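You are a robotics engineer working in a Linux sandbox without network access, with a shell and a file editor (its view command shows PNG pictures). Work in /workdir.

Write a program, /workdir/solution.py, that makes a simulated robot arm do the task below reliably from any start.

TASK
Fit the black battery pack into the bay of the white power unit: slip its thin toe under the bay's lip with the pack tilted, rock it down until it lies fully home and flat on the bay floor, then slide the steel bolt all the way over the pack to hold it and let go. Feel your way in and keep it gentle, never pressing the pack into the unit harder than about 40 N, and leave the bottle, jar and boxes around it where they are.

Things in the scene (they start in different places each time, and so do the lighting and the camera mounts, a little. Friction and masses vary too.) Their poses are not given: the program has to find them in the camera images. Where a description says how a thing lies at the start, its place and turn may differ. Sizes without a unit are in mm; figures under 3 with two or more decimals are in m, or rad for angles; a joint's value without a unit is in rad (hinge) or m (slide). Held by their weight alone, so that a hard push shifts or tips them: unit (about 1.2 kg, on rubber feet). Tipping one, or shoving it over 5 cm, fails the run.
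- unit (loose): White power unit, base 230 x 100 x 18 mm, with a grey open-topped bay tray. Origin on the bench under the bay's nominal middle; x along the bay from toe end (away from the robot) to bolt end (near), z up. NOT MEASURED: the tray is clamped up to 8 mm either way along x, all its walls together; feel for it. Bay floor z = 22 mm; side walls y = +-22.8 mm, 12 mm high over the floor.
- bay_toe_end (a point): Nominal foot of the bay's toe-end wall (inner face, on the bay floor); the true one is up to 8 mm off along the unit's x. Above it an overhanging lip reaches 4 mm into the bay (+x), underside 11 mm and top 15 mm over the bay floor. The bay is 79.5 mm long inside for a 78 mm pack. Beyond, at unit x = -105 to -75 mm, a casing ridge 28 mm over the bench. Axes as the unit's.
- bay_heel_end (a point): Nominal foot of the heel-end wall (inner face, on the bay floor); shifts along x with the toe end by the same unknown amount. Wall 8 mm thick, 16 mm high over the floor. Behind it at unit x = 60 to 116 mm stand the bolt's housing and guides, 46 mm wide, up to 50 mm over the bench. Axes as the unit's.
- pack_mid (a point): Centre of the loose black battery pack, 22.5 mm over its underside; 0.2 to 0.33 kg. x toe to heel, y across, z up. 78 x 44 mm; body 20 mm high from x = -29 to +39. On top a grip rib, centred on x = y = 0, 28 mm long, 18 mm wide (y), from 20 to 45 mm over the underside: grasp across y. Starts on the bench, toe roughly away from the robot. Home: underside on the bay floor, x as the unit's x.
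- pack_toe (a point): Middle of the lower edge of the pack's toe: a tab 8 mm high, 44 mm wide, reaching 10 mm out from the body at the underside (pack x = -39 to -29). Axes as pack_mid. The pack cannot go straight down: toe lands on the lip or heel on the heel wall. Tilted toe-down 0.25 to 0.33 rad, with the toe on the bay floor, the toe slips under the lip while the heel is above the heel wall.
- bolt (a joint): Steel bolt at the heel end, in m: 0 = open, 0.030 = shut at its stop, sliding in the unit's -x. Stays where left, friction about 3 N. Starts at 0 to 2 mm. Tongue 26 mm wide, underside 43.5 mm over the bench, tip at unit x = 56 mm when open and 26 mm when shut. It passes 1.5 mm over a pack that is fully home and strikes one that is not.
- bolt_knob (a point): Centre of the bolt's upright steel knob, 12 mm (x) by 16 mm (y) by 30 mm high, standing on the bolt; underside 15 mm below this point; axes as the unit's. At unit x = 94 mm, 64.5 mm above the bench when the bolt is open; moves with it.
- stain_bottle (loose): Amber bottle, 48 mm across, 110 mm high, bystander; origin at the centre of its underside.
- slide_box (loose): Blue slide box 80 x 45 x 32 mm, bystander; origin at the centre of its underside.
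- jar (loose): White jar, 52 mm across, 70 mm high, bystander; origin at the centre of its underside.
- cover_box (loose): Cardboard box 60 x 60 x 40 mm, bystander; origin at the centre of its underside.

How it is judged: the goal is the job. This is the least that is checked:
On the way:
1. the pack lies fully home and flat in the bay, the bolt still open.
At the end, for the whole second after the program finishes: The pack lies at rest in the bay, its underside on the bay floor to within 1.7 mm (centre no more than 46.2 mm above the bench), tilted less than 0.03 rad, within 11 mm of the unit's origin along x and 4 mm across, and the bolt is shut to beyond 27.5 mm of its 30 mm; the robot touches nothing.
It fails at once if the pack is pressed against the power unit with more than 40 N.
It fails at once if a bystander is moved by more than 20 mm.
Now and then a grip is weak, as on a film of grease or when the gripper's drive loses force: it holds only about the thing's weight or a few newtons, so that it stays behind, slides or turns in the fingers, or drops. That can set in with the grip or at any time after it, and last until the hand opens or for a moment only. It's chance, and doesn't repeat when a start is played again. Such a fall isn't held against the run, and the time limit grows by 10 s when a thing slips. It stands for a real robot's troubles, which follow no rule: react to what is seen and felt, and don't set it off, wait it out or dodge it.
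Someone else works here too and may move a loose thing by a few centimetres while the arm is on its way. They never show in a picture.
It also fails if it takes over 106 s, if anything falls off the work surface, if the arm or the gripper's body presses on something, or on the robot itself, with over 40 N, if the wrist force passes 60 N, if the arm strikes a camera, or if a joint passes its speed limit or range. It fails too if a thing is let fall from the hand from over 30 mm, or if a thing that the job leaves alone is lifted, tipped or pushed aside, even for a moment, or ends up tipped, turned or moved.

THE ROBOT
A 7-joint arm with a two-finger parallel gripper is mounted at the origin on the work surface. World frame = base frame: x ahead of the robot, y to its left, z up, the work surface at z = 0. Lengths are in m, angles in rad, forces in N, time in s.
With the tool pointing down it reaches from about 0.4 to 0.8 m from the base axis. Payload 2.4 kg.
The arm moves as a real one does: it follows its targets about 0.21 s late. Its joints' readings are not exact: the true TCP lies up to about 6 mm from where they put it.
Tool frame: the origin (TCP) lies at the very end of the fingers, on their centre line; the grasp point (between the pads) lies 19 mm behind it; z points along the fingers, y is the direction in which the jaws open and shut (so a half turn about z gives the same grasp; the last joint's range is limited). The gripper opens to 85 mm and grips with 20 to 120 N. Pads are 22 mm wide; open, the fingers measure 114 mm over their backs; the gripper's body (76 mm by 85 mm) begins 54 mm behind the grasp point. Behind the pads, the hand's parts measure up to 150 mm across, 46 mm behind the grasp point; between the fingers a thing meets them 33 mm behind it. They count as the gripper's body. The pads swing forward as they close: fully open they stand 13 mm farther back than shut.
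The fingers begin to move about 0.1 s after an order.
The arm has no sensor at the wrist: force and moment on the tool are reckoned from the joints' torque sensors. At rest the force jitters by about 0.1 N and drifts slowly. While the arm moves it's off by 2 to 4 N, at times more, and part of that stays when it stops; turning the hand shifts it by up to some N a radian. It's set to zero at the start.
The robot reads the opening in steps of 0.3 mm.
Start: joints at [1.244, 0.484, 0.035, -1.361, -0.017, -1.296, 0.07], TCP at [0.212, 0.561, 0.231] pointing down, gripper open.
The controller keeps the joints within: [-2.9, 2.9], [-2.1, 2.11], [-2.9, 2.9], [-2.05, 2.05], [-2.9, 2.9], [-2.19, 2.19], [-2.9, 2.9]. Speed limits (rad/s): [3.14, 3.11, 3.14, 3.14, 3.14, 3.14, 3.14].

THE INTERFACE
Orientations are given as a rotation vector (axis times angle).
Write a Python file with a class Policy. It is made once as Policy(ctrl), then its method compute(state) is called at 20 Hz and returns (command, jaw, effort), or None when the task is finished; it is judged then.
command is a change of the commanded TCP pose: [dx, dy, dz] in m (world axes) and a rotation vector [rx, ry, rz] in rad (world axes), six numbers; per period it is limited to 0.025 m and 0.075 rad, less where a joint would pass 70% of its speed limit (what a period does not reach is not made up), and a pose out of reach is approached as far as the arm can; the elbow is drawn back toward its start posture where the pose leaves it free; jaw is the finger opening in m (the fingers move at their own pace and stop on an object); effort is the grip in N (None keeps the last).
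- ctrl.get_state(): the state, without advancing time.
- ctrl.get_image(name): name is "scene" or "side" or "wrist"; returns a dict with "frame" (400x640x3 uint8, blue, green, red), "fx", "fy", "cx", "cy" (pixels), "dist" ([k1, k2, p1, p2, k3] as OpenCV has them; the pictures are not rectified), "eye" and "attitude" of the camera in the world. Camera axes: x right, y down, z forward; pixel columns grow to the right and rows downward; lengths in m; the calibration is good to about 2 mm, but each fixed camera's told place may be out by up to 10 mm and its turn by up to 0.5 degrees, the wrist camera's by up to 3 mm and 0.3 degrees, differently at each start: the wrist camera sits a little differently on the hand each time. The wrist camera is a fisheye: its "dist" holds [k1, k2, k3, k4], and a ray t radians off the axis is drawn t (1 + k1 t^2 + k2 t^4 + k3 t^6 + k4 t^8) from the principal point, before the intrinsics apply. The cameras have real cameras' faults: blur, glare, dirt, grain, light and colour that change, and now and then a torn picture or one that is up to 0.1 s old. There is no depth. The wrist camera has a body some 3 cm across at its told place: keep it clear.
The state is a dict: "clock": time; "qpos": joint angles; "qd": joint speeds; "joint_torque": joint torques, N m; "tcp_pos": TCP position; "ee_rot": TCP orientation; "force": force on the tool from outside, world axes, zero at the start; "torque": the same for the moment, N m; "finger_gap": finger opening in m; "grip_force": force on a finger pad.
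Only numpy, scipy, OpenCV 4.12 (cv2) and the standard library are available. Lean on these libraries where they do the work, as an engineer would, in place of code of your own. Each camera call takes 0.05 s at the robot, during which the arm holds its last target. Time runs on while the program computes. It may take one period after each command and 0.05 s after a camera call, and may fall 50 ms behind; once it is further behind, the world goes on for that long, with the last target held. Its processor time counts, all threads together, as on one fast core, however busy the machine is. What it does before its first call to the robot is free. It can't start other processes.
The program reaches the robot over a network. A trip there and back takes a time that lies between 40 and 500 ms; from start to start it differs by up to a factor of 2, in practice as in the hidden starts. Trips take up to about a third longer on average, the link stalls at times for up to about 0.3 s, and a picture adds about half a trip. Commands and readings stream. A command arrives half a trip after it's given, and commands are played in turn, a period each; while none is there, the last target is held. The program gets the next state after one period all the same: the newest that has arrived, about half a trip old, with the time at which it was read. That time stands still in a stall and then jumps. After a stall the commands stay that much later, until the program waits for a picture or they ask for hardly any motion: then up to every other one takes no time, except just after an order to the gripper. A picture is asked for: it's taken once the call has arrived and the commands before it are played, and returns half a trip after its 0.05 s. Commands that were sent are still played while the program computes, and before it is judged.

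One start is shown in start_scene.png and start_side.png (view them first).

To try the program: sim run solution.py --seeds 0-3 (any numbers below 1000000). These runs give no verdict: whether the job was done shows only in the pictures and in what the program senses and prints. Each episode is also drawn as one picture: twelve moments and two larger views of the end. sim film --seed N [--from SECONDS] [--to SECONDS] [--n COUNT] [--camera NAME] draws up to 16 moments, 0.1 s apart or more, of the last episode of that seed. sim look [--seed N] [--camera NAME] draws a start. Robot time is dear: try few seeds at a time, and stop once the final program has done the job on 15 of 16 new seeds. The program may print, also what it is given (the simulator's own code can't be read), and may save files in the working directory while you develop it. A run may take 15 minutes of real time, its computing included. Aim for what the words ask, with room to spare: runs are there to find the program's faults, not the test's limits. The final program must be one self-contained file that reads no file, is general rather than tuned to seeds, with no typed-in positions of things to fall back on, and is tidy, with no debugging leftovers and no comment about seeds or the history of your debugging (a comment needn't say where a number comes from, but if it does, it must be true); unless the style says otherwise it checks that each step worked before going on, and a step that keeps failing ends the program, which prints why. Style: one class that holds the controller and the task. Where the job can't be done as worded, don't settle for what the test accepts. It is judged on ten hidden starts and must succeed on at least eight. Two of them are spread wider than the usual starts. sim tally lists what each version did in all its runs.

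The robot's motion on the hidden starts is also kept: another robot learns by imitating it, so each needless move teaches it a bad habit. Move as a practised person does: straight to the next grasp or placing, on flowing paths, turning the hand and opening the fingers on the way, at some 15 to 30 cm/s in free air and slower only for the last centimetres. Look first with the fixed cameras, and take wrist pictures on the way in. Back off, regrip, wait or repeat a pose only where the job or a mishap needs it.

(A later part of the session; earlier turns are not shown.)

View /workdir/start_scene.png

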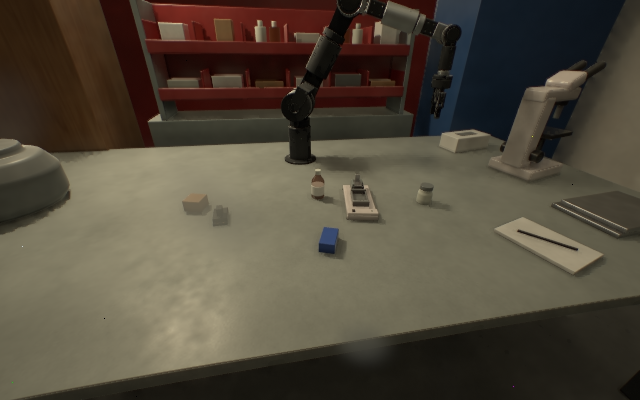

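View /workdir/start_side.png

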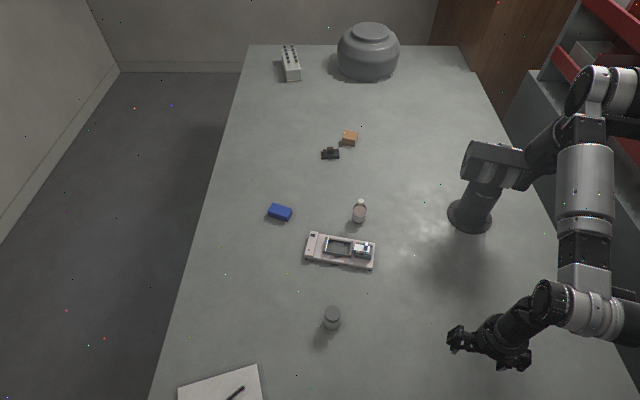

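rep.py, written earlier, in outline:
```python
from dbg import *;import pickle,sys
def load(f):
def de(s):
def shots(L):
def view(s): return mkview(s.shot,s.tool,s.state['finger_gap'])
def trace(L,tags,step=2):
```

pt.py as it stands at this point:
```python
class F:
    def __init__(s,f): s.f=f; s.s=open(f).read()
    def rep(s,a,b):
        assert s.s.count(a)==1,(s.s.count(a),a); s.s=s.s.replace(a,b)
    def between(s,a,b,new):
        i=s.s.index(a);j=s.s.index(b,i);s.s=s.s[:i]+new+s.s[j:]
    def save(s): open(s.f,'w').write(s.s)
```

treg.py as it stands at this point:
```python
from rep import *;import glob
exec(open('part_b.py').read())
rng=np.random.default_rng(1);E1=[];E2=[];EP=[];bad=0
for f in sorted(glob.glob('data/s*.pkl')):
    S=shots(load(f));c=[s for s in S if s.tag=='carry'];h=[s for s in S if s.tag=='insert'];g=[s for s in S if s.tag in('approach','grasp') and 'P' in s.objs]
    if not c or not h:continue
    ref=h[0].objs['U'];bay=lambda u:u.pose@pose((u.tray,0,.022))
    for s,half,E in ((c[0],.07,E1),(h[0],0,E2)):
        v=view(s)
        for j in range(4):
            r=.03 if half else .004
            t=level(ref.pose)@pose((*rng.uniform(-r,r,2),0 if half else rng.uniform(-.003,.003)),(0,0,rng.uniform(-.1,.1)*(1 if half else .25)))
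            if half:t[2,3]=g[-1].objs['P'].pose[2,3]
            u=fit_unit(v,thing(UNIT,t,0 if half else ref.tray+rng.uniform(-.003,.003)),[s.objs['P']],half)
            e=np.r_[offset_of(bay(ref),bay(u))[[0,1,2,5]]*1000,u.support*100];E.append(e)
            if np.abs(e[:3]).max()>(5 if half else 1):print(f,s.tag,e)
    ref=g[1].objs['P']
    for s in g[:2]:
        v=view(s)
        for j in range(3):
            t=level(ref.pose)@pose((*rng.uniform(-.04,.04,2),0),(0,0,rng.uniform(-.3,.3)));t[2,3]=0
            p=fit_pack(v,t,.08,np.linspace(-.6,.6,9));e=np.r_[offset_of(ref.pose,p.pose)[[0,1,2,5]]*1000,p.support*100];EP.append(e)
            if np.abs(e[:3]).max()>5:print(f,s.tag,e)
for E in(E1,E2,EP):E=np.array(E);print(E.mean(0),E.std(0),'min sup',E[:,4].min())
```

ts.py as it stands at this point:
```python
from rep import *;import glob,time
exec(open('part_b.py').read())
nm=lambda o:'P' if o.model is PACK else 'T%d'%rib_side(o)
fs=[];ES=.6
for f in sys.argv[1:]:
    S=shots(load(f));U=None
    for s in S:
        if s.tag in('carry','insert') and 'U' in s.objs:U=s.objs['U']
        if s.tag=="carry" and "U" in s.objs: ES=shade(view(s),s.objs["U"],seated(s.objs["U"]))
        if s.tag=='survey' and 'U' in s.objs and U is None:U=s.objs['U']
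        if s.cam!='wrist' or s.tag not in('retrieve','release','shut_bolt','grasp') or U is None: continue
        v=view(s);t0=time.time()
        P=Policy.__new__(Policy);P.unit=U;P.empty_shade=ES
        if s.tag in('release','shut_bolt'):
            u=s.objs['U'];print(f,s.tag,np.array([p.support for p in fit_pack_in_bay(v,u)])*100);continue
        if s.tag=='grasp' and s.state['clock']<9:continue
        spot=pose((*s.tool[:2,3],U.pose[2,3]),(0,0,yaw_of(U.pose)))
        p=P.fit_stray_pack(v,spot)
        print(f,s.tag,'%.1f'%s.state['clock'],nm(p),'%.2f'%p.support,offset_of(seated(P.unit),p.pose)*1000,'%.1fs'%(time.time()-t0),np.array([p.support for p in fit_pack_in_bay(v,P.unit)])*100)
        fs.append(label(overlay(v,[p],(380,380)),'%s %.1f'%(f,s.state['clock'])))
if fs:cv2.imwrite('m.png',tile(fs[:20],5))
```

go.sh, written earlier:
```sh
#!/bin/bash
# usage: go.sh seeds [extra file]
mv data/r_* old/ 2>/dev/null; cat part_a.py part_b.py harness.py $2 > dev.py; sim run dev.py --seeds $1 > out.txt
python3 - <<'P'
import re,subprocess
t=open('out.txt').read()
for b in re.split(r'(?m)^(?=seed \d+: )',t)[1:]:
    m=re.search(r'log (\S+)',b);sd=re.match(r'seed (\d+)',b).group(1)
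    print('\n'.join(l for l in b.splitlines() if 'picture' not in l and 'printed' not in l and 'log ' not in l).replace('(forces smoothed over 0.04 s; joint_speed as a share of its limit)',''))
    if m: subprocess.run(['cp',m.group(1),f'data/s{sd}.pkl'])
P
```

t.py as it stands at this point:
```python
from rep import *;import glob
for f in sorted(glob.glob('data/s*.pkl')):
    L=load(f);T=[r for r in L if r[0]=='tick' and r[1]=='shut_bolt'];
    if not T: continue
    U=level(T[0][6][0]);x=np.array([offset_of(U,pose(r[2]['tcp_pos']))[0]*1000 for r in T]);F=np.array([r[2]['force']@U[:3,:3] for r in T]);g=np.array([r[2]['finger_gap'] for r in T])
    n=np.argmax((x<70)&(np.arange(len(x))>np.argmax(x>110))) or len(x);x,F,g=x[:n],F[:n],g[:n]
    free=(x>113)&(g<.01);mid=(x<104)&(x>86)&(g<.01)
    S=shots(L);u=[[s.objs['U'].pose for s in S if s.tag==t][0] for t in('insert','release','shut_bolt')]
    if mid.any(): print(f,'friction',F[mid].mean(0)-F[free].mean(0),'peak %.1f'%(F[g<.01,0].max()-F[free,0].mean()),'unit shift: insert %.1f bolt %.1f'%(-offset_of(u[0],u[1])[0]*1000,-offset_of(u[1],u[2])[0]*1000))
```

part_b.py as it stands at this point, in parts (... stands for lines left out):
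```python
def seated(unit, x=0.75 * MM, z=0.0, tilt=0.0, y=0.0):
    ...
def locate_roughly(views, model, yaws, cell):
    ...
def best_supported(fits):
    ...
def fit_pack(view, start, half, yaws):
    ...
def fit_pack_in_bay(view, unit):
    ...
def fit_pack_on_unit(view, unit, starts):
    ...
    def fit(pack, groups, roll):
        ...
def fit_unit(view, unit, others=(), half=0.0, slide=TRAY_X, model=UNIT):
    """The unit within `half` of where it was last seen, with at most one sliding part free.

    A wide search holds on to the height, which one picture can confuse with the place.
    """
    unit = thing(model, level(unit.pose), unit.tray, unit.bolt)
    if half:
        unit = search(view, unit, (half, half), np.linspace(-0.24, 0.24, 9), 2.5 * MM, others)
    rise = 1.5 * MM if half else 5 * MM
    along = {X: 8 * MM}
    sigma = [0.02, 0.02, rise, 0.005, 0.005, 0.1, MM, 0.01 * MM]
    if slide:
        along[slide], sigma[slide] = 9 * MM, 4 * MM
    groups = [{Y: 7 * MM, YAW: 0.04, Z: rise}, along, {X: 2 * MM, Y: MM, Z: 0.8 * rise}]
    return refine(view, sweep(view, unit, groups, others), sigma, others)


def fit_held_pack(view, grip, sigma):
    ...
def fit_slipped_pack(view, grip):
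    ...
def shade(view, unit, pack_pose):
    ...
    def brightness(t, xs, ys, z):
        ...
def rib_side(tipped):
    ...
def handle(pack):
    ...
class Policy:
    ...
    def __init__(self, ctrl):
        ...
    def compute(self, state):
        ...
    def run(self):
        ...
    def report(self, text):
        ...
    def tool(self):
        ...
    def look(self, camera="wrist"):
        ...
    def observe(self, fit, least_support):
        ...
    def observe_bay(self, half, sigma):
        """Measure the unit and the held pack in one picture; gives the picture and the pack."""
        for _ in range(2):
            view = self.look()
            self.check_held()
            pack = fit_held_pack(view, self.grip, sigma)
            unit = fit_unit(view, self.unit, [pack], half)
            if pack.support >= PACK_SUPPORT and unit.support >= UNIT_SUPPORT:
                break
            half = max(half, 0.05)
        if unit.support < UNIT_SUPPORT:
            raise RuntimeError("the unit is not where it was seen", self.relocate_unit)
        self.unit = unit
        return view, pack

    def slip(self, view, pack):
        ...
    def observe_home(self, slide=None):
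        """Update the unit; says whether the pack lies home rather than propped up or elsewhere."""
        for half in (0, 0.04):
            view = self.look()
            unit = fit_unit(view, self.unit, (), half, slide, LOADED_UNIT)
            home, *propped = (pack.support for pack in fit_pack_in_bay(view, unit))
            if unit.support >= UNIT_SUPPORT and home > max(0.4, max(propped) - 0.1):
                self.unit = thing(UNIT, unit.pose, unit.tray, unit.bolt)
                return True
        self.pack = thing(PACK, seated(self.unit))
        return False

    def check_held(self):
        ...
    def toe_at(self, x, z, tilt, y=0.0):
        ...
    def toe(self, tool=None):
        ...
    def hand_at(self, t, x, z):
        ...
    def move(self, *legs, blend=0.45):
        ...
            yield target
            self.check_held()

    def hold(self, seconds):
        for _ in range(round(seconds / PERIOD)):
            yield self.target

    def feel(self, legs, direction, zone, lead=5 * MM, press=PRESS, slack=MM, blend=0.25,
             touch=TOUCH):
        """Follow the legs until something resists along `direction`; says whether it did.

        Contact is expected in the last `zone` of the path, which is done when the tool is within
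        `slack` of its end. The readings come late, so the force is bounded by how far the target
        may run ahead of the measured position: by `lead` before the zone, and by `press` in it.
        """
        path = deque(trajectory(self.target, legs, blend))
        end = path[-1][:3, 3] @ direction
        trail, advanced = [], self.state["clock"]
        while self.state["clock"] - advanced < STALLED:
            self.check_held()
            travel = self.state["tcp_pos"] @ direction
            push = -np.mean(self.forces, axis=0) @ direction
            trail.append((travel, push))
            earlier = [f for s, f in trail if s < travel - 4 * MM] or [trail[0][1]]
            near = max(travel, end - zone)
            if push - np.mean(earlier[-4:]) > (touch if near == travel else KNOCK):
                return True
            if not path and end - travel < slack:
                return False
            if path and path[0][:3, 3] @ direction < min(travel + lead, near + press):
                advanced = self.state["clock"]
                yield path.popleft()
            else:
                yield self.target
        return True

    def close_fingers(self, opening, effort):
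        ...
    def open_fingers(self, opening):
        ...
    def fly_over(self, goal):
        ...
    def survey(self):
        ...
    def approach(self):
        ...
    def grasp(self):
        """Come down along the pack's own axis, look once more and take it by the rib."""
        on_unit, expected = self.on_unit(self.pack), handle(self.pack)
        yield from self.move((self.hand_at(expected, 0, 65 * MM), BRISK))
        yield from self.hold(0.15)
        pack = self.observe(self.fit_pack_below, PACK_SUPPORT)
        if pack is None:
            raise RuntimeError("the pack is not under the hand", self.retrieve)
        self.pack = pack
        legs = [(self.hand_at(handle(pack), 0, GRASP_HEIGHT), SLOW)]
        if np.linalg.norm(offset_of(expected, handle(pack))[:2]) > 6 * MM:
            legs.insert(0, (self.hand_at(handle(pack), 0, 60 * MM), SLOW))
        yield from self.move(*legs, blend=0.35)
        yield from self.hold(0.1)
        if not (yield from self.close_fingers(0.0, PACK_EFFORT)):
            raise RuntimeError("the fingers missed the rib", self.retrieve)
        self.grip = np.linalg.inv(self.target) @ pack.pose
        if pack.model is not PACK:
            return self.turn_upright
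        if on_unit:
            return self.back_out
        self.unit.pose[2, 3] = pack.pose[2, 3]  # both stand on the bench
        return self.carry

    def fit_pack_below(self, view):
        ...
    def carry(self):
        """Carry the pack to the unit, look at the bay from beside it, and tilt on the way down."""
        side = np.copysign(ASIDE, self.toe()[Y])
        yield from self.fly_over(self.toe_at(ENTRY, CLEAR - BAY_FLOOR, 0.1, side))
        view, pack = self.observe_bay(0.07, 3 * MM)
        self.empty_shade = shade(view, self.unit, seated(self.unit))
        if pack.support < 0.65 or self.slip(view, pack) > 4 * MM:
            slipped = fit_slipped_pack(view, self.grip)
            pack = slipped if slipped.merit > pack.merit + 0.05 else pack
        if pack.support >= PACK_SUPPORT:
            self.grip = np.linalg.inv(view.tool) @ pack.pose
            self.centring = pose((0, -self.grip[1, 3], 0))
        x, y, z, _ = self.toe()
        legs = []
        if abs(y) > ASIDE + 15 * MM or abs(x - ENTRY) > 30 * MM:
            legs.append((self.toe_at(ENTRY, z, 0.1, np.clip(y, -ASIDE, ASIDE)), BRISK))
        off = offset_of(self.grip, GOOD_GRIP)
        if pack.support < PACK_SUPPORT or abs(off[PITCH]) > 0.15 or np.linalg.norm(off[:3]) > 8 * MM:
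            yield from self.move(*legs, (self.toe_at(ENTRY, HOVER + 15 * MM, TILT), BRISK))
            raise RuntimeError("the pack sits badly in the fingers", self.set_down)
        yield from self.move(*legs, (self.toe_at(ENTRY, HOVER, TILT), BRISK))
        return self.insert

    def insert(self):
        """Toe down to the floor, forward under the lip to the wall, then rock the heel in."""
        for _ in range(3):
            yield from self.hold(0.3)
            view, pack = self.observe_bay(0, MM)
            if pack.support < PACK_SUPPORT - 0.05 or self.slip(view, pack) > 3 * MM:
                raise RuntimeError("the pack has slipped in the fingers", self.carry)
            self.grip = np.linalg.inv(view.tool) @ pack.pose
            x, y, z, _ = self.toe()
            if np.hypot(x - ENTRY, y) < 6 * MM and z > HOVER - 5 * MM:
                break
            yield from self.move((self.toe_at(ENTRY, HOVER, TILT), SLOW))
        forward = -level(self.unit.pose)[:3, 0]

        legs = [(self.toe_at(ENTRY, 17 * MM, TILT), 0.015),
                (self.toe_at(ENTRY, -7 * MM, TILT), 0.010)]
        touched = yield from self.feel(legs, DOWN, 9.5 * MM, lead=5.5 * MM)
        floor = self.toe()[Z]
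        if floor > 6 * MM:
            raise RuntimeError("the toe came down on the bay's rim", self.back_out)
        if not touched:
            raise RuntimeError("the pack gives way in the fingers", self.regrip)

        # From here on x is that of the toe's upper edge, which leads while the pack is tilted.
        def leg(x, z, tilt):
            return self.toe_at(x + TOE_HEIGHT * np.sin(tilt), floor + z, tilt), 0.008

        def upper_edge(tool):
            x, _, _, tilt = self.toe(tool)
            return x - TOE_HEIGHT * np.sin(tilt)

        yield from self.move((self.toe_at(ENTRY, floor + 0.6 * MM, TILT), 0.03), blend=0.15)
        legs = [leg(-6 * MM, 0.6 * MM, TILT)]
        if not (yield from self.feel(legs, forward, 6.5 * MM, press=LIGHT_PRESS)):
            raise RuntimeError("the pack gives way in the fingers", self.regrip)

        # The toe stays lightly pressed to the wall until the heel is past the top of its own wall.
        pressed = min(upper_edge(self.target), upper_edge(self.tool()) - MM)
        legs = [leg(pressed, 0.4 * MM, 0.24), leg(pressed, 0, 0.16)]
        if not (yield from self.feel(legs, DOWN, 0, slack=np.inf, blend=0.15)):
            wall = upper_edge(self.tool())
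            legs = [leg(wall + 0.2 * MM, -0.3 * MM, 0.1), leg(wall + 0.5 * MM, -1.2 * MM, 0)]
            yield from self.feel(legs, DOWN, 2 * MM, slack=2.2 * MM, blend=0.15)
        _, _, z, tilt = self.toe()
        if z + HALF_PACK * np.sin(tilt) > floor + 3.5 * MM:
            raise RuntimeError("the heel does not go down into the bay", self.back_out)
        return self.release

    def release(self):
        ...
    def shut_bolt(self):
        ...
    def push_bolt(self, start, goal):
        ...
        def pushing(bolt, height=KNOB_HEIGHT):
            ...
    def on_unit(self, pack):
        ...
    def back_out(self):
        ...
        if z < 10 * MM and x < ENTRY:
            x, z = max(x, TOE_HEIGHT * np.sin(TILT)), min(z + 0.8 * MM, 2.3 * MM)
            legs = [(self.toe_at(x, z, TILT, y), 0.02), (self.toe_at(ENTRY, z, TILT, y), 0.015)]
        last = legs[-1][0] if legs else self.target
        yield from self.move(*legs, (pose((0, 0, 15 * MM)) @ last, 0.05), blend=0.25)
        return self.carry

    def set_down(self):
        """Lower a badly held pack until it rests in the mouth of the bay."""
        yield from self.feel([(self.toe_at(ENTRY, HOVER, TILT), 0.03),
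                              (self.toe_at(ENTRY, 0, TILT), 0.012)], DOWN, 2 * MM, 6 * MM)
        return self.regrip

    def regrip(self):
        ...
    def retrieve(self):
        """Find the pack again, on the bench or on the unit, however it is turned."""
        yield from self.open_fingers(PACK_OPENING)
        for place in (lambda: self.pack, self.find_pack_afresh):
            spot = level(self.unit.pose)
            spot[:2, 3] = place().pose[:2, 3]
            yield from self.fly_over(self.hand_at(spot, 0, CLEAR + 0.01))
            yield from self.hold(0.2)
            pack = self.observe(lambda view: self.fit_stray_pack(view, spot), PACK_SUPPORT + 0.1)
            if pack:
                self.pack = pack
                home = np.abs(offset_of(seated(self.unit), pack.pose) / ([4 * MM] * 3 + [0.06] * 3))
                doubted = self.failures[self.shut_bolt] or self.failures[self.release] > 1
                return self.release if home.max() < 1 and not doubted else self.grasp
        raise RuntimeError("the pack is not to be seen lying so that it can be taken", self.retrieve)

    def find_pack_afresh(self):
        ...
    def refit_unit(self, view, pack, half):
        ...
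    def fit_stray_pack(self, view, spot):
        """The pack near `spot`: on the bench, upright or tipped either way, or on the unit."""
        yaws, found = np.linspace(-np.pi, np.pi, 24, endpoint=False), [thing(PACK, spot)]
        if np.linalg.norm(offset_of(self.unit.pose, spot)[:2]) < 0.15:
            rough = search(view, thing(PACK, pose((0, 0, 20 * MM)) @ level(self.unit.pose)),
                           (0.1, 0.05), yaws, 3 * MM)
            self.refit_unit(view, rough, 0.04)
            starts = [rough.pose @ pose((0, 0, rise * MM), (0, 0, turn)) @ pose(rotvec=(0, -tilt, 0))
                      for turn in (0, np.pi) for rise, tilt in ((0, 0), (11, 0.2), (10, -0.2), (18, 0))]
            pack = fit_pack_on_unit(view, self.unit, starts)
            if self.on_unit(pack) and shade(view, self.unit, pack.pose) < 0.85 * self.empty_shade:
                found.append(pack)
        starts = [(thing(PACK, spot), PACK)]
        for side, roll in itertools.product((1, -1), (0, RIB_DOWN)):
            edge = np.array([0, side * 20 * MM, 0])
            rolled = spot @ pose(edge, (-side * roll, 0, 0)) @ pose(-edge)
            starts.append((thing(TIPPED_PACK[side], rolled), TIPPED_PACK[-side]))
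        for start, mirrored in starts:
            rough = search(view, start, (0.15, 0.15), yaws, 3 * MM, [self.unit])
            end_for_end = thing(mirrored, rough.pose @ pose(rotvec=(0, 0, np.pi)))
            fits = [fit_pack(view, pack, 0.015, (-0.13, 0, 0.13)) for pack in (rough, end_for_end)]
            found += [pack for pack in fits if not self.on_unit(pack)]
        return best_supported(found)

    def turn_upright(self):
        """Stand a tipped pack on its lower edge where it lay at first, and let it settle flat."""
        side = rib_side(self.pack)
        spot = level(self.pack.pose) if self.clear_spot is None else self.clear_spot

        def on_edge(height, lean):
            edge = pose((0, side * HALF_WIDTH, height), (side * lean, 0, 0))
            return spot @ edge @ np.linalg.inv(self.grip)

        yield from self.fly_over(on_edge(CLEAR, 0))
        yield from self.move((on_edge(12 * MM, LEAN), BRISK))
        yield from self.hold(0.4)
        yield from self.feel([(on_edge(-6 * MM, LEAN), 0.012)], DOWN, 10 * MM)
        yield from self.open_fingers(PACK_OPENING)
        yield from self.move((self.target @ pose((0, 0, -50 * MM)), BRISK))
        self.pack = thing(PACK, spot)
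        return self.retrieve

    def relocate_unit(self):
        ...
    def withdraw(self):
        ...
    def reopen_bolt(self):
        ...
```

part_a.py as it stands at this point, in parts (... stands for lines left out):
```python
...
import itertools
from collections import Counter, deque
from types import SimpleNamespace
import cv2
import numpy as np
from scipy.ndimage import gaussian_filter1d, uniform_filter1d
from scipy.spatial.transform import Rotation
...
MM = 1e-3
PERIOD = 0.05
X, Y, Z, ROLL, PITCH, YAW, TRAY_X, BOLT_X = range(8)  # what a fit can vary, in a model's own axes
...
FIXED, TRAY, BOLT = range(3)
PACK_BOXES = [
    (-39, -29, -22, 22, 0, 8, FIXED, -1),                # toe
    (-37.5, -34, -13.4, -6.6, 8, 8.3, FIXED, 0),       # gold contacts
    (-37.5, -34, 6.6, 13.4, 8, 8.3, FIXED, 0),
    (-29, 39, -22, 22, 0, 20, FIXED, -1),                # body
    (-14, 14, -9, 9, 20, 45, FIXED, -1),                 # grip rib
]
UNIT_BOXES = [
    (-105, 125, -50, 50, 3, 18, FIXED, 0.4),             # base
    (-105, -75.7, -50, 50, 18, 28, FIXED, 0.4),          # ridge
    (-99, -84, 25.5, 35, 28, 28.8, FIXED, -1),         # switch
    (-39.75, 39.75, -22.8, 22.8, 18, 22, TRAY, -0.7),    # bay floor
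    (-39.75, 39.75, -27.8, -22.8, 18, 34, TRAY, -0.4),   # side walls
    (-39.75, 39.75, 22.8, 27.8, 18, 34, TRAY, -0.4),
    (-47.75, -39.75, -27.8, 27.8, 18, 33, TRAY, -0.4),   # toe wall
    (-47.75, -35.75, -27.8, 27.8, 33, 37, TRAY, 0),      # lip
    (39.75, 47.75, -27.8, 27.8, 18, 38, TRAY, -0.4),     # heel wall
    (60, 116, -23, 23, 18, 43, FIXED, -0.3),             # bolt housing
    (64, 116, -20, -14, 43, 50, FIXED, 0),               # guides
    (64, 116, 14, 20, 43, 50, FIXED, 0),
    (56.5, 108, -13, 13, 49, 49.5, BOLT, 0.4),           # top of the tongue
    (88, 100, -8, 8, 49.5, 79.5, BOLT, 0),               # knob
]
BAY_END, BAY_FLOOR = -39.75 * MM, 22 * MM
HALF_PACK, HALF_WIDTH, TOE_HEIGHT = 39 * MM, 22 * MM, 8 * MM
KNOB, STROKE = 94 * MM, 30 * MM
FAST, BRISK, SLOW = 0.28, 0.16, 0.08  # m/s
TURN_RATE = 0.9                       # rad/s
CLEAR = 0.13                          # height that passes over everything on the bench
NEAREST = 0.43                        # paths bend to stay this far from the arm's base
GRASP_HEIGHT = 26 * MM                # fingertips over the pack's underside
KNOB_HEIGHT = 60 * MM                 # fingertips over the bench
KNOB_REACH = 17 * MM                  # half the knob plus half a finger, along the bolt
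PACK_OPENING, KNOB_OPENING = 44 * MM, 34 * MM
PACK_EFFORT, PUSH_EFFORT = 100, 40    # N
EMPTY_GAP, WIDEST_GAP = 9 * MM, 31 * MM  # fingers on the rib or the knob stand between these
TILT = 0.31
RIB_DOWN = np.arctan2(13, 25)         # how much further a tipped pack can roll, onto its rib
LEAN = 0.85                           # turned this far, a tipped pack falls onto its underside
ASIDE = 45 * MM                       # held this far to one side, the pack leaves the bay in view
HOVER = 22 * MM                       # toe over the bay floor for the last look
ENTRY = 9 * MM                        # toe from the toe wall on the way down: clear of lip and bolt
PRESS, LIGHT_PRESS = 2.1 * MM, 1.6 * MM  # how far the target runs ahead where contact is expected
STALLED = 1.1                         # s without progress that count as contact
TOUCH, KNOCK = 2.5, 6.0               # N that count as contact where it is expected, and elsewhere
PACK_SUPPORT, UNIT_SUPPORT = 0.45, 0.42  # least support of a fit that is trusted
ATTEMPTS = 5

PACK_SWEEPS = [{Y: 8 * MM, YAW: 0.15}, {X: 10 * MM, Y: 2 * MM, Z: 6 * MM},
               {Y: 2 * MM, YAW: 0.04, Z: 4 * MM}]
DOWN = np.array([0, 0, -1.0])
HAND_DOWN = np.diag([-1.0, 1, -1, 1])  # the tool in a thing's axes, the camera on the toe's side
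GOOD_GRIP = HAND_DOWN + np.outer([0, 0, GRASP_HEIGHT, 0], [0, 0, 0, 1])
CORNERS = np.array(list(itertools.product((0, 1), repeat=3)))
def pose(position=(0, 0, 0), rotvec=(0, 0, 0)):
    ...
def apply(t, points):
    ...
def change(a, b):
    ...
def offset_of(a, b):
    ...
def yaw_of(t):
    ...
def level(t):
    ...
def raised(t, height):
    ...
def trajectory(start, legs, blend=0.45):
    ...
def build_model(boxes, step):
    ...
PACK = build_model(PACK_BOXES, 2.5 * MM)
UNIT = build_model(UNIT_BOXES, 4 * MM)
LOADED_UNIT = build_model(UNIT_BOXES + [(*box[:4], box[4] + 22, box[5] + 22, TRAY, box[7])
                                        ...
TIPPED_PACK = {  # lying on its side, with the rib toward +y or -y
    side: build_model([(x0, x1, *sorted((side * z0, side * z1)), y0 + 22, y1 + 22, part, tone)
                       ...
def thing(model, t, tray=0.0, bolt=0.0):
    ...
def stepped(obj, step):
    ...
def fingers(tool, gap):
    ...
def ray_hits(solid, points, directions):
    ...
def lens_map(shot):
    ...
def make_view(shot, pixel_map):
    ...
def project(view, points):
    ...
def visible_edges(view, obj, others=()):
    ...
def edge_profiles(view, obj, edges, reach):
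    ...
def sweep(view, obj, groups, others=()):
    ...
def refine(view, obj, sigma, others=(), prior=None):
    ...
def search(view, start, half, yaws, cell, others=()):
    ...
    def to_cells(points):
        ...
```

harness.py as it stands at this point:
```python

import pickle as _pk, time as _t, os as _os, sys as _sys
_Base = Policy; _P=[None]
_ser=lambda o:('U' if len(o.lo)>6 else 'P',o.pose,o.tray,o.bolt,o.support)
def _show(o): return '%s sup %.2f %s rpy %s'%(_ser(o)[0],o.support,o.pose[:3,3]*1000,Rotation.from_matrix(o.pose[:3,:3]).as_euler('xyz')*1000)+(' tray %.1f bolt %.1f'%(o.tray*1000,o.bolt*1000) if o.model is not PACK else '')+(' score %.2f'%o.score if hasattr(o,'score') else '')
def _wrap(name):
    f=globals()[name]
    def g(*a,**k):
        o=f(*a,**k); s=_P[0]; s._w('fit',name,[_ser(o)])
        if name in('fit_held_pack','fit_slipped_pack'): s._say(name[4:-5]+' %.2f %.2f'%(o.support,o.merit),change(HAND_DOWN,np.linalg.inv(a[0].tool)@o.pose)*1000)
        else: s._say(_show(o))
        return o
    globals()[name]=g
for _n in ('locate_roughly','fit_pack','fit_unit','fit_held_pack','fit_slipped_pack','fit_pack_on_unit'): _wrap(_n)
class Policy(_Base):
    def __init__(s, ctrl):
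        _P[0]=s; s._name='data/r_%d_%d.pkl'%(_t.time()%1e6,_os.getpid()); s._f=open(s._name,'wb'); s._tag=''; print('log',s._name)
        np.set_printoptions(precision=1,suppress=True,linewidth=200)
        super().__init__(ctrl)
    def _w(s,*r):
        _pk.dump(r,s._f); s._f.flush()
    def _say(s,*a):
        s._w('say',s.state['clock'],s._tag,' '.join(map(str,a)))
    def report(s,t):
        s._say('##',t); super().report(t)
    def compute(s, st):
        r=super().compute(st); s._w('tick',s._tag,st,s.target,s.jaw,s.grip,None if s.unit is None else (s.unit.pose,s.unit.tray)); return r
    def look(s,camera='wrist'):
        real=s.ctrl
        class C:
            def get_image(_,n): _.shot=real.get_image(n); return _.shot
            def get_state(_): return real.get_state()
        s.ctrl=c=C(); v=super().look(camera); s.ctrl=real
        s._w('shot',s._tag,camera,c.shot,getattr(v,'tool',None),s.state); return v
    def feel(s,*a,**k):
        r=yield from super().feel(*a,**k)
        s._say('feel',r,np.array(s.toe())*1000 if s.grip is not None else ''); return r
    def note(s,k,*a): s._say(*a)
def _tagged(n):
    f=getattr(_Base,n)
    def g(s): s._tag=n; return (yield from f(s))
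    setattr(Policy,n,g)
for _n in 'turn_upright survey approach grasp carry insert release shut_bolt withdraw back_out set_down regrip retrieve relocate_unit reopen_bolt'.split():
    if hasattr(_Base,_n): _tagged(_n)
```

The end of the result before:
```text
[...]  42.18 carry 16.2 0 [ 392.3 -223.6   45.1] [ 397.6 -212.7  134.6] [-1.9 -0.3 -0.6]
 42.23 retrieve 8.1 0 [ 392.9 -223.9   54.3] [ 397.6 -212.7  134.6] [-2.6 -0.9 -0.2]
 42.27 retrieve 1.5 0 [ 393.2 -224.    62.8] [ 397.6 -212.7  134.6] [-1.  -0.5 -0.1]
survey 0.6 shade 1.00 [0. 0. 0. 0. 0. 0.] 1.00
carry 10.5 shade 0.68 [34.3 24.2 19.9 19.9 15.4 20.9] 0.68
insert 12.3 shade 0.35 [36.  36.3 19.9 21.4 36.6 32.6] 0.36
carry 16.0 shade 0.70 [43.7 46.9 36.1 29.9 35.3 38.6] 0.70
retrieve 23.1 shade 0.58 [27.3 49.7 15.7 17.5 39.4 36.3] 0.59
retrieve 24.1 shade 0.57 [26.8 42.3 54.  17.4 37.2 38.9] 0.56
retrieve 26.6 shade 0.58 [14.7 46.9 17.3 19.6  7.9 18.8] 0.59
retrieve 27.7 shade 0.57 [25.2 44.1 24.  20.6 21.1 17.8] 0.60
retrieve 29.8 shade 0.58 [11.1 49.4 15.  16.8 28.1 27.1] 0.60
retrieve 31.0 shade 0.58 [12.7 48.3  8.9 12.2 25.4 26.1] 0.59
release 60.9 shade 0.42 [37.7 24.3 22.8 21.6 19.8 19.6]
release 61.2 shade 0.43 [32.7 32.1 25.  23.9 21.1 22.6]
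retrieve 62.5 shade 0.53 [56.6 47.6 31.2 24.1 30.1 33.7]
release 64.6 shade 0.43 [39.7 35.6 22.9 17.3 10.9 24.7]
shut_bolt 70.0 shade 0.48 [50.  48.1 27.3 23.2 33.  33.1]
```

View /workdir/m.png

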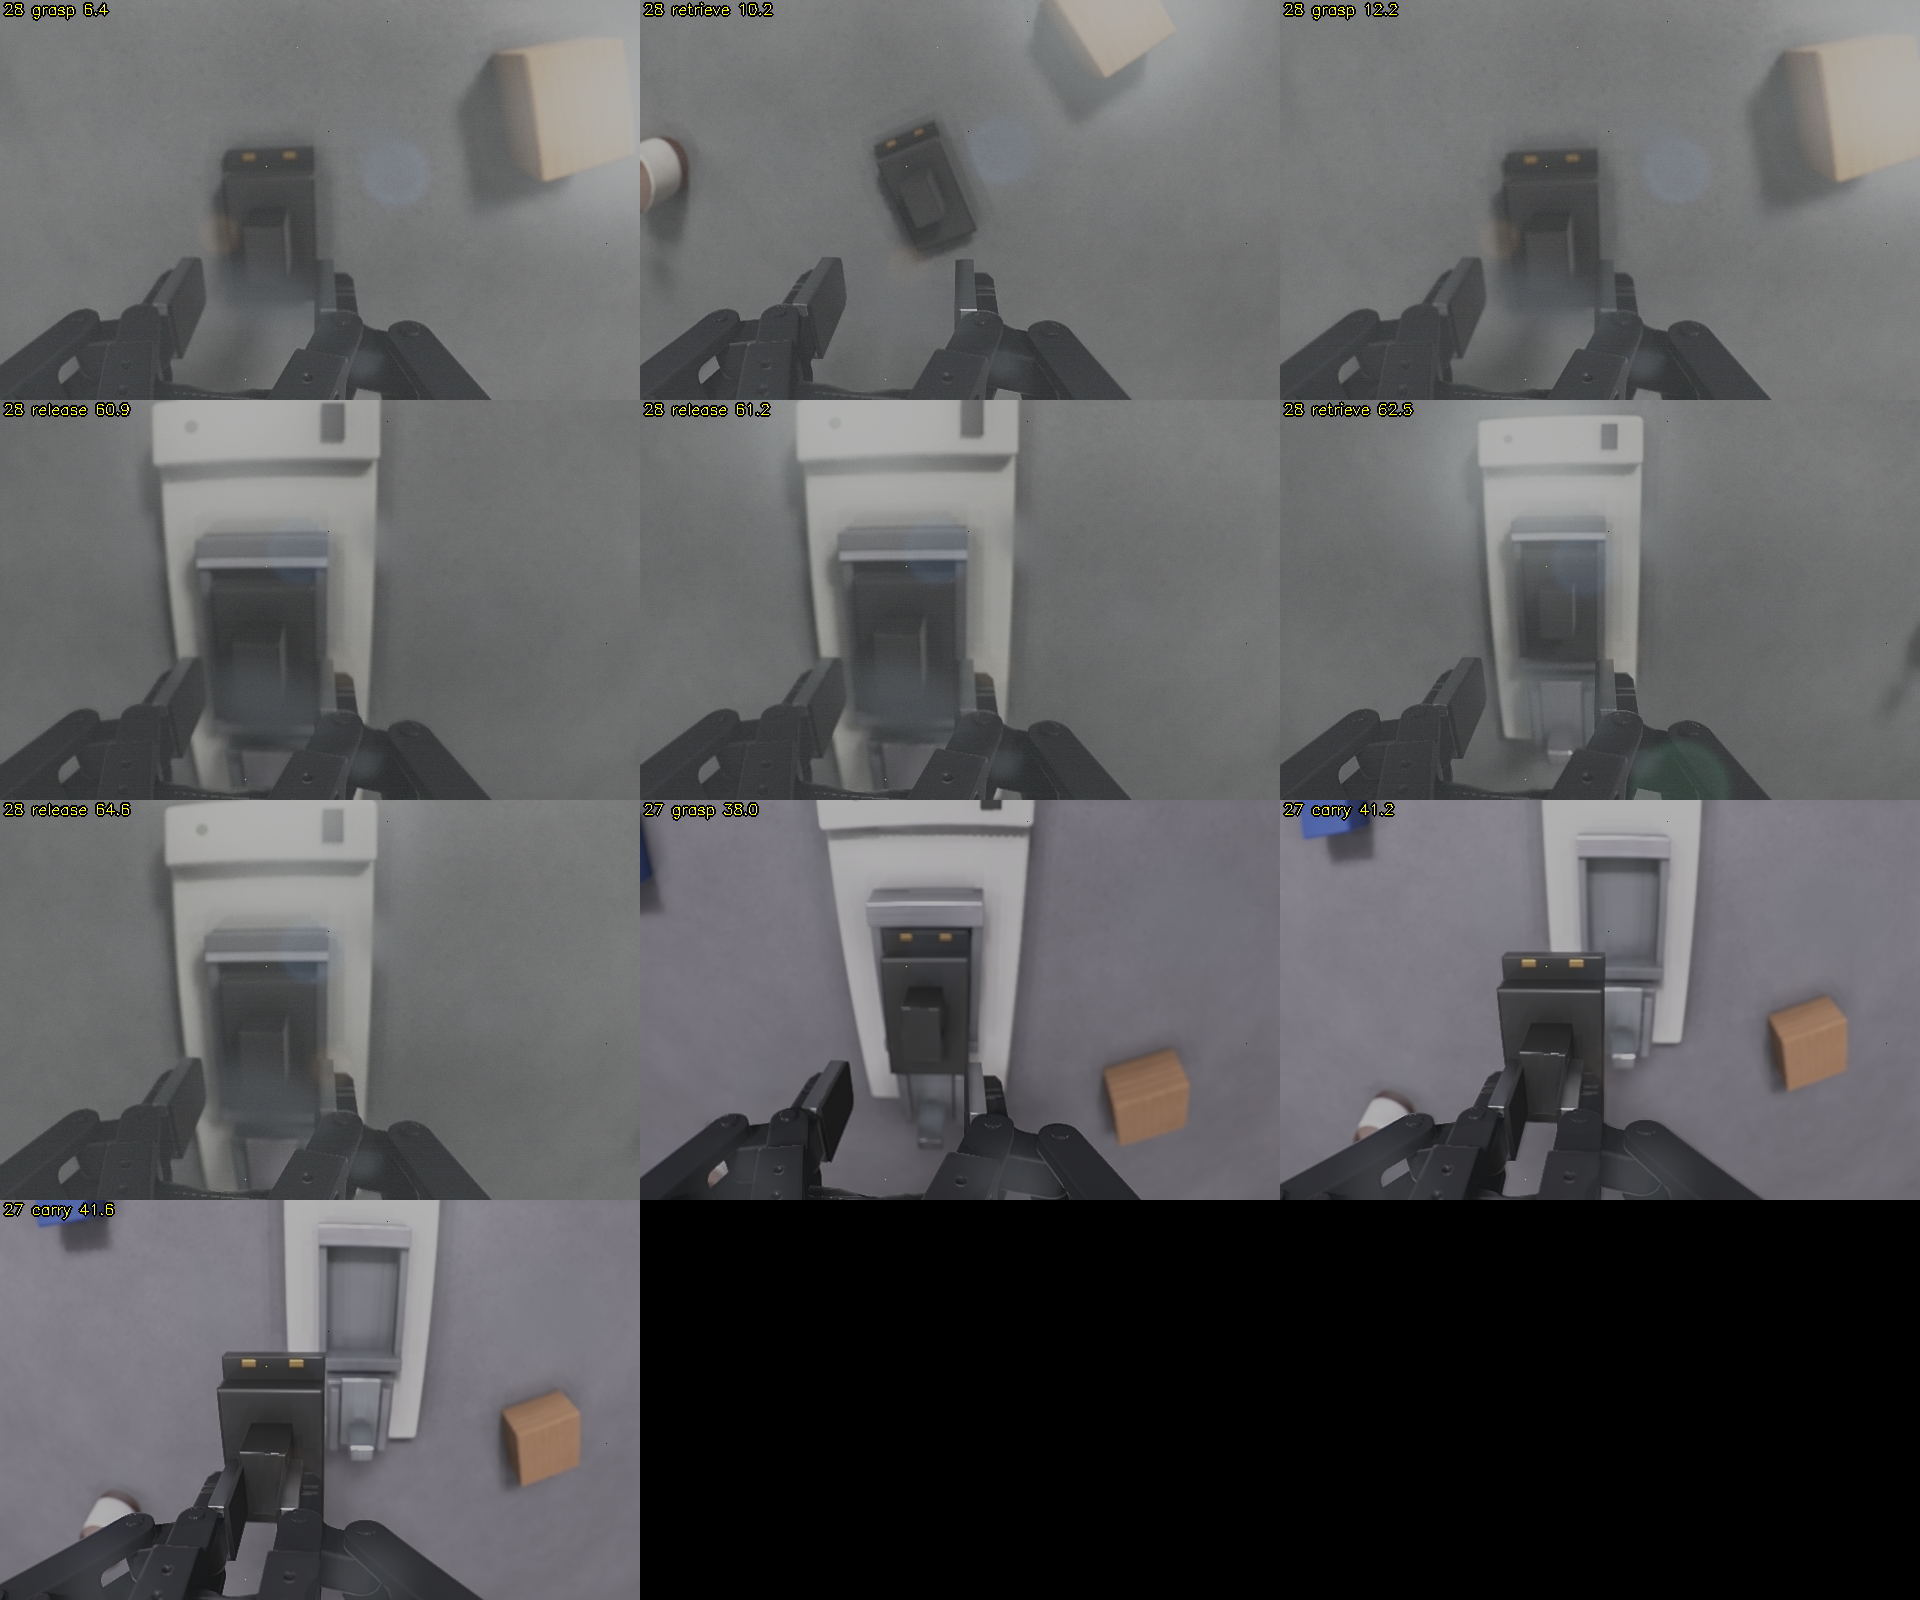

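```bash
cd /workdir && python3 - <<'E'
from rep import *;import glob
R={}
for f in sorted(glob.glob('data/s*.pkl')):
    L=load(f);T=None
    for r in L:
        if r[0]=='tick':T=r[3]
        if r[0]=='shot' and r[2]=='wrist' and T is not None and r[1]!='survey':
            st=r[5];d=change(T,pose(st['tcp_pos'],st['ee_rot']))
            R.setdefault(r[1],[]).append('%s:%.0f/%.0f/%.0f'%(f[6:-4],np.abs(st['qd']).max()*1000,np.linalg.norm(d[:3])*1000,np.linalg.norm(d[3:])*1000))
for k,v in R.items():print(k,' '.join(v[:60]))
E
```

```text
approach 10:79/3/4 11:191/6/10 12:125/5/17 13:117/4/15 16:107/7/3 18:144/9/14 20:121/6/4 21:161/7/14 22:105/5/3 23:161/8/9 24:138/7/15 25:130/5/5 26:184/8/13 27:122/5/17 28:189/7/6 4:160/8/10 43:127/5/8 45:181/9/5 5:117/4/17 6:83/4/4 7:130/5/10 8:132/6/8 9:106/6/10
grasp 10:76/2/1 11:82/1/3 12:62/2/4 13:60/2/1 16:30/2/2 18:44/2/1 20:28/2/2 20:47/1/6 21:64/1/1 22:26/1/2 22:11/1/1 23:52/2/2 24:48/1/1 25:62/1/1 26:76/1/0 27:49/1/3 27:51/1/5 27:83/12/99 27:7/12/96 27:38/12/95 27:83/12/92 28:29/2/2 28:42/2/5 28:107/2/4 28:61/3/20 28:39/3/20 4:60/1/1 43:75/1/0 45:53/2/1 5:41/1/1 6:56/2/1 7:39/1/1 8:75/2/1 9:28/1/2 9:18/2/1
carry 10:141/9/7 11:126/9/6 12:149/6/12 13:173/8/13 16:145/8/29 18:141/12/21 20:96/6/13 21:92/8/7 22:152/7/17 23:146/7/13 23:6/1/1 24:239/11/18 25:115/6/6 26:134/8/10 26:275/4/24 27:165/9/14 27:128/16/94 27:250/13/110 27:18/11/100 27:111/11/107 27:13/10/100 27:117/10/109 27:10/10/100 28:149/9/8 28:12/2/2 28:152/9/23 4:94/6/5 43:104/8/18 45:184/7/15 5:178/8/13 6:154/10/9 7:92/5/4 8:53/5/6 9:112/7/3
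insert 10:12/1/3 10:7/1/1 11:8/1/3 12:20/2/3 13:26/2/3 16:39/1/3 18:38/2/3 20:41/2/3 20:12/0/1 20:6/1/1 20:36/1/4 21:9/1/2 22:30/2/3 22:124/1/11 22:5/1/1 22:8/1/3 24:21/1/3 25:11/1/3 26:14/1/2 28:42/2/20 4:12/2/2 43:26/1/3 45:12/1/2 5:27/1/3 6:11/2/3 7:32/2/3 8:17/2/3 9:23/1/3
release 10:53/2/1 11:109/2/14 12:52/2/2 13:41/2/1 16:36/2/2 18:66/3/2 24:70/3/2 25:62/4/1 28:38/1/21 28:5/1/19 28:56/4/18 4:68/3/2 43:42/2/2 45:31/2/4 5:92/4/1 6:23/1/1 7:29/2/2 8:46/2/2 9:35/2/2
shut_bolt 10:41/2/2 10:33/2/2 11:35/2/2 12:29/2/2 13:29/2/2 13:32/2/2 13:28/2/2 13:36/2/1 16:54/2/3 18:51/2/2 24:49/2/2 25:48/2/2 28:30/2/19 4:26/1/1 4:42/2/2 4:38/2/2 4:34/1/2 43:36/2/2 45:29/2/2 5:41/2/2 6:31/2/2 7:49/2/2 8:39/2/2 9:24/1/1
retrieve 20:21/1/1 21:52/2/3 21:2/1/1 21:63/1/5 21:7/1/1 21:56/1/3 21:3/1/1 21:29/1/2 21:3/1/1 21:21/1/1 21:3/1/1 21:18/1/2 21:4/1/1 21:8/1/1 21:1/1/1 21:22/2/2 21:3/1/1 22:65/2/2 23:64/1/4 23:4/1/1 23:14/2/1 23:3/1/1 23:15/1/1 23:1/1/1 23:13/2/1 23:2/1/1 23:15/1/2 23:2/1/1 23:13/2/2 23:1/1/1 23:10/1/1 23:2/1/1 23:14/2/1 23:3/1/1 25:46/1/3 26:65/2/3 26:1/1/1 26:17/1/1 26:2/1/1 26:6/1/1 26:3/1/1 26:14/1/2 26:2/1/1 26:11/1/1 26:3/1/1 26:11/1/2 26:3/1/1 26:5/1/1 26:3/1/1 26:13/1/1 26:3/1/1 26:9/1/1 26:2/1/1 26:9/1/1 26:4/1/1 27:72/2/3 27:118/10/98 27:79/12/103 27:74/12/103 27:51/11/102
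```

```bash
cd /workdir && cat > p15.py <<'E'
from pt import F
b=F('part_b.py')
b.between("    unit = thing(model, level(unit.pose), unit.tray, unit.bolt)\n    if half","    rise = 1.5",'''    starts = [thing(model, level(unit.pose), unit.tray, unit.bolt)]
    if half:
        yaws = np.linspace(-0.24, 0.24, 9)
        starts.append(search(view, starts[0], (half, half), yaws, 2.5 * MM, others))
''')
b.rep("    return refine(view, sweep(view, unit, groups, others), sigma, others)\n","    return best_supported(refine(view, sweep(view, start, groups, others), sigma, others)\n                          for start in starts)\n")
b.rep('''    def feel(self''','''    def settle(self):
        """Let the arm come to rest and count on from there: what it cut short is not made up."""
        yield from self.hold(0.4)
        for _ in range(round(1.5 / PERIOD)):
            if np.abs(self.state["qd"]).max() < 0.015:
                break
            yield self.target
        self.target = self.tool()

    def settle_if_astray(self):
        off = change(self.target, self.tool())
        if np.linalg.norm(off[:3]) > 6 * MM or np.linalg.norm(off[3:]) > 0.025:
            yield from self.settle()

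    def feel(self''')
b.rep('''        pack = self.observe(self.fit_pack_below, PACK_SUPPORT)
''','''        pack = self.observe(self.fit_pack_below, BAY_SUPPORT if on_unit else PACK_SUPPORT)
''')
b.rep('''        self.pack = pack
        legs = [(self.hand_at(handle''','''        self.pack = pack
        yield from self.settle_if_astray()
        legs = [(self.hand_at(handle''')
b.rep('''            x, y, z, _ = self.toe()
            if np.hypot(x - ENTRY, y) < 6''','''            yield from self.settle_if_astray()
            x, y, z, _ = self.toe()
            if np.hypot(x - ENTRY, y) < 6''')
b.rep("pack.support < PACK_SUPPORT - 0.05 or","pack.support < BAY_SUPPORT or")
b.rep("home > max(0.4, max(propped) - 0.1)","home > max(BAY_SUPPORT, max(propped) - 0.1)")
b.rep('''            yield from self.hold(0.2)
            pack = self.observe(lambda view: self.fit_stray_pack(view, spot), PACK_SUPPORT + 0.1)''','''            yield from self.settle()
            pack = self.observe(lambda view: self.fit_stray_pack(view, spot), BAY_SUPPORT)''')
b.rep("found += [pack for pack in fits if not self.on_unit(pack)]","found += [p for p in fits if p.support > PACK_SUPPORT + 0.1 and not self.on_unit(p)]")
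b.rep("< 0.85 * self.empty_shade","< 0.9 * self.empty_shade")
b.rep('''        yield from self.hold(0.4)
        yield from self.feel([(on_edge''','''        yield from self.settle()
        yield from self.feel([(on_edge''')
b.rep('''        yield from self.feel([(self.toe_at(ENTRY, HOVER, TILT), 0.03),
                              (self.toe_at(ENTRY, 0, TILT), 0.012)], DOWN, 2 * MM, 6 * MM)
''','''        yield from self.settle()
        yield from self.feel([(self.toe_at(ENTRY, 0, TILT), 0.015)], DOWN, 2 * MM)
''')
b.rep('''        yield from self.fly_over(self.toe_at(ENTRY, CLEAR - BAY_FLOOR, 0.1, side))
''','''        for target in self.fly_over(self.toe_at(ENTRY, CLEAR - BAY_FLOOR, 0.1, side)):
            yield target
            lifted = offset_of(self.pack.pose, target @ self.grip)
            just_lifted = np.hypot(*lifted[:2]) < 0.06 and lifted[Z] > 20 * MM
            slack = self.state["grip_force"] < PACK_EFFORT / 2
            if slack and just_lifted and not self.on_unit(self.pack):
                raise RuntimeError("the grip has gone slack", self.put_back)
''')
b.rep('''    def set_down(''','''    def put_back(self):
        """Lower the pack onto the spot it was just lifted from."""
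        grasped = self.pack.pose @ np.linalg.inv(self.grip)
        yield from self.move((pose((0, 0, 24 * MM)) @ grasped, BRISK))
        yield from self.settle()
        yield from self.feel([(grasped, 0.02)], DOWN, 2 * MM)
        return self.regrip

    def set_down(''')
b.rep('''        if pack.support >= PACK_SUPPORT:
            self.grip = np.linalg.inv(view.tool) @ pack.pose
''','''        self.pack = thing(PACK, seated(self.unit))
        if pack.support >= PACK_SUPPORT:
            self.grip = np.linalg.inv(view.tool) @ pack.pose
''')
b.rep('''        self.pack = thing(PACK, seated(self.unit))
        return False
''','''        return False
''')
b.rep('''            raise RuntimeError("the unit is not where it was seen"''','''            raise RuntimeError("the unit is not where it was seen"''')
b.save()
a=F('part_a.py')
a.rep("PACK_SUPPORT, UNIT_SUPPORT = 0.45, 0.42  # least support of a fit that is trusted","PACK_SUPPORT, UNIT_SUPPORT = 0.45, 0.42  # least support of a fit that is trusted\nBAY_SUPPORT = 0.3                     # the same for the pack against the dark bay")
a.save()
E
python3 p15.py; sed -i "s/^for _n in 'turn_upright/for _n in 'put_back turn_upright/" harness.py; python3 treg.py;  python3 ts.py data/f26.pkl data/f27.pkl data/f28.pkl| cut -c1-130 | awk 'NR%2'
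rm -f data/lock_*; (echo "MODES=[('rock',0.0185,9),('near',0.022,0.5),('hover',0.022,0.5),('hover',0.0185,9)]"; cat fault.py) > f1.py; ./go.sh 29-32 f1.py
```

```text
data/f26.pkl retrieve 23.1 P 0.49 [   4.1   -1.1    8.5    2.8 -215.8   -7.4] 1.7s [27.3 49.2 15.7 17.5 39.4 36.3]
data/f26.pkl retrieve 26.6 P 0.46 [   3.7   -1.1    8.1    0.9 -213.8   -1.7] 1.7s [16.7 46.3 17.3 19.6  7.9 18.8]
data/f26.pkl retrieve 29.8 P 0.50 [   4.7   -0.9    9.4    2.7 -214.9   -7.3] 1.6s [11.1 49.7 15.  16.8 28.1 27.1]
data/f26.pkl retrieve 33.4 P 0.45 [   3.7   -0.9    8.3    1.8 -213.7   -1.8] 1.7s [11.  44.8 14.6 15.8  7.8 21.7]
data/f26.pkl retrieve 36.4 P 0.49 [   4.2   -0.8    9.4    3.  -215.5   -6.1] 1.7s [ 5.3 49.5 14.4 15.9 22.8 27. ]
data/f26.pkl retrieve 39.9 P 0.44 [   2.8   -0.9    8.9    0.8 -213.1   -0. ] 1.4s [ 8.8 43.5 16.1 15.8 20.6 25.1]
data/f26.pkl retrieve 42.7 P 0.48 [   3.8   -1.1    9.1    2.6 -215.2   -8.1] 1.2s [ 3.5 48.   9.2 11.2 31.7 29.1]
data/f26.pkl retrieve 46.2 P 0.48 [   3.9   -0.8    9.     1.2 -213.    -1. ] 1.8s [10.3 48.4 17.6 17.  11.7 24.9]
data/f26.pkl retrieve 49.2 P 0.52 [   5.9   -1.     8.9    3.  -234.4   -7.1] 1.5s [11.8 49.7 52.1 12.1 28.1 28.7]
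data/f26.pkl retrieve 52.6 P 0.49 [   4.    -0.9    8.2    1.4 -213.9   -2.5] 1.5s [14.4 48.8 18.4 15.4 10.7 23.1]
data/f27.pkl retrieve 12.2 T-1 0.74 [   20.2  -147.3   -12.9   407.5  -316.5 -1309.2] 1.3s [67.1 56.  40.6 36.3 55.3 55.8]
data/f27.pkl retrieve 25.4 P 0.94 [ 136.5 -472.3  -22.8    1.4   -1.1 -294.6] 0.7s [0. 0. 0. 0. 0. 0.]
data/f27.pkl retrieve 35.7 P 0.68 [   9.6    0.1   11.7   -6.1 -228.     3.7] 1.1s [43.7 63.2 68.1 54.9 49.1 39.8]
data/f27.pkl retrieve 45.6 P 0.67 [   6.    -0.1    9.1   -6.6 -208.4   12.1] 1.7s [43.6 67.  62.6 46.7 47.9 38.3]
data/f27.pkl retrieve 55.2 P 0.61 [   6.4    0.2   10.5   -5.2 -209.7   10.6] 1.1s [44.9 61.  59.3 48.9 49.8 38.1]
data/f28.pkl retrieve 10.2 P 0.57 [ 18.5 564.1 -28.5  -1.2  -0.2 372.7] 0.8s [0. 0. 0. 0. 0. 0.]
data/f28.pkl retrieve 19.1 T1 0.69 [  20.   147.5  -15.1 -474.8   63.6    8.6] 1.2s [35.  26.8 19.7 16.6 28.2 26.3]
data/f28.pkl retrieve 38.2 P 0.68 [ 24.4 567.5 -22.4  -1.3  -0.2 288.8] 0.7s [0. 0. 0. 0. 0. 0.]
data/f28.pkl retrieve 43.9 P 0.69 [ 25.1 566.  -22.   -1.5  -0.1 280.7] 0.7s [0. 0. 0. 0. 0. 0.]
data/f28.pkl release [37.7 24.3 22.8 21.6 19.8 19.6]
data/f28.pkl retrieve 62.5 P 0.57 [-0.3  0.5  1.2  0.8  0.3  0.4] 1.0s [56.6 48.4 31.2 24.1 30.1 33.7]
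data/f28.pkl shut_bolt [50.  48.1 27.3 23.2 33.  33.1]
seed 29: ran (47.87 s, 2.51 s of it while the program computed)
  peaks : {'wrist_N': 24.58, 'joint_speed': 0.29}
    mode ('hover', 0.022, 0.5)
    fault at 13.1583
     14.0 s  setback: the toe came down on the bay's rim
     16.9 s  setback: the pack sits badly in the fingers
     46.4 s  the pack is home and the bolt is shut
seed 30: ran (44.68 s, 2.03 s of it while the program computed)
  peaks : {'wrist_N': 12.07, 'joint_speed': 0.2}
    mode ('hover', 0.0185, 9)
    fault at 12.925
     19.2 s  setback: the pack gives way in the fingers
     43.2 s  the pack is home and the bolt is shut
seed 31: ran (45.04 s, 1.98 s of it while the program computed)
  peaks : {'wrist_N': 23.92, 'joint_speed': 0.23}; upsets: ['pack was moved 18 mm at 2.9 s']
    mode ('near', 0.022, 0.5)
    fault at 8.475
      9.6 s  setback: the pack has left the fingers
     25.9 s  setback: the heel does not go down into the bay
     43.6 s  the pack is home and the bolt is shut
seed 32: ran (26.25 s, 1.38 s of it while the program computed)
  peaks : {'wrist_N': 10.86, 'joint_speed': 0.17}
    mode ('rock', 0.0185, 9)
    fault at 16.625
     24.8 s  the pack is home and the bolt is shut
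4 run
Traceback (most recent call last):
  File "/workdir/treg.py", line 22, in <module>
    p=fit_pack(v,t,.08,np.linspace(-.6,.6,9));e=np.r_[offset_of(ref.pose,p.pose)[[0,1,2,5]]*1000,p.support*100];EP.append(e)
  File "<string>", line 24, in fit_pack
AttributeError: 'numpy.ndarray' object has no attribute 'model'
```

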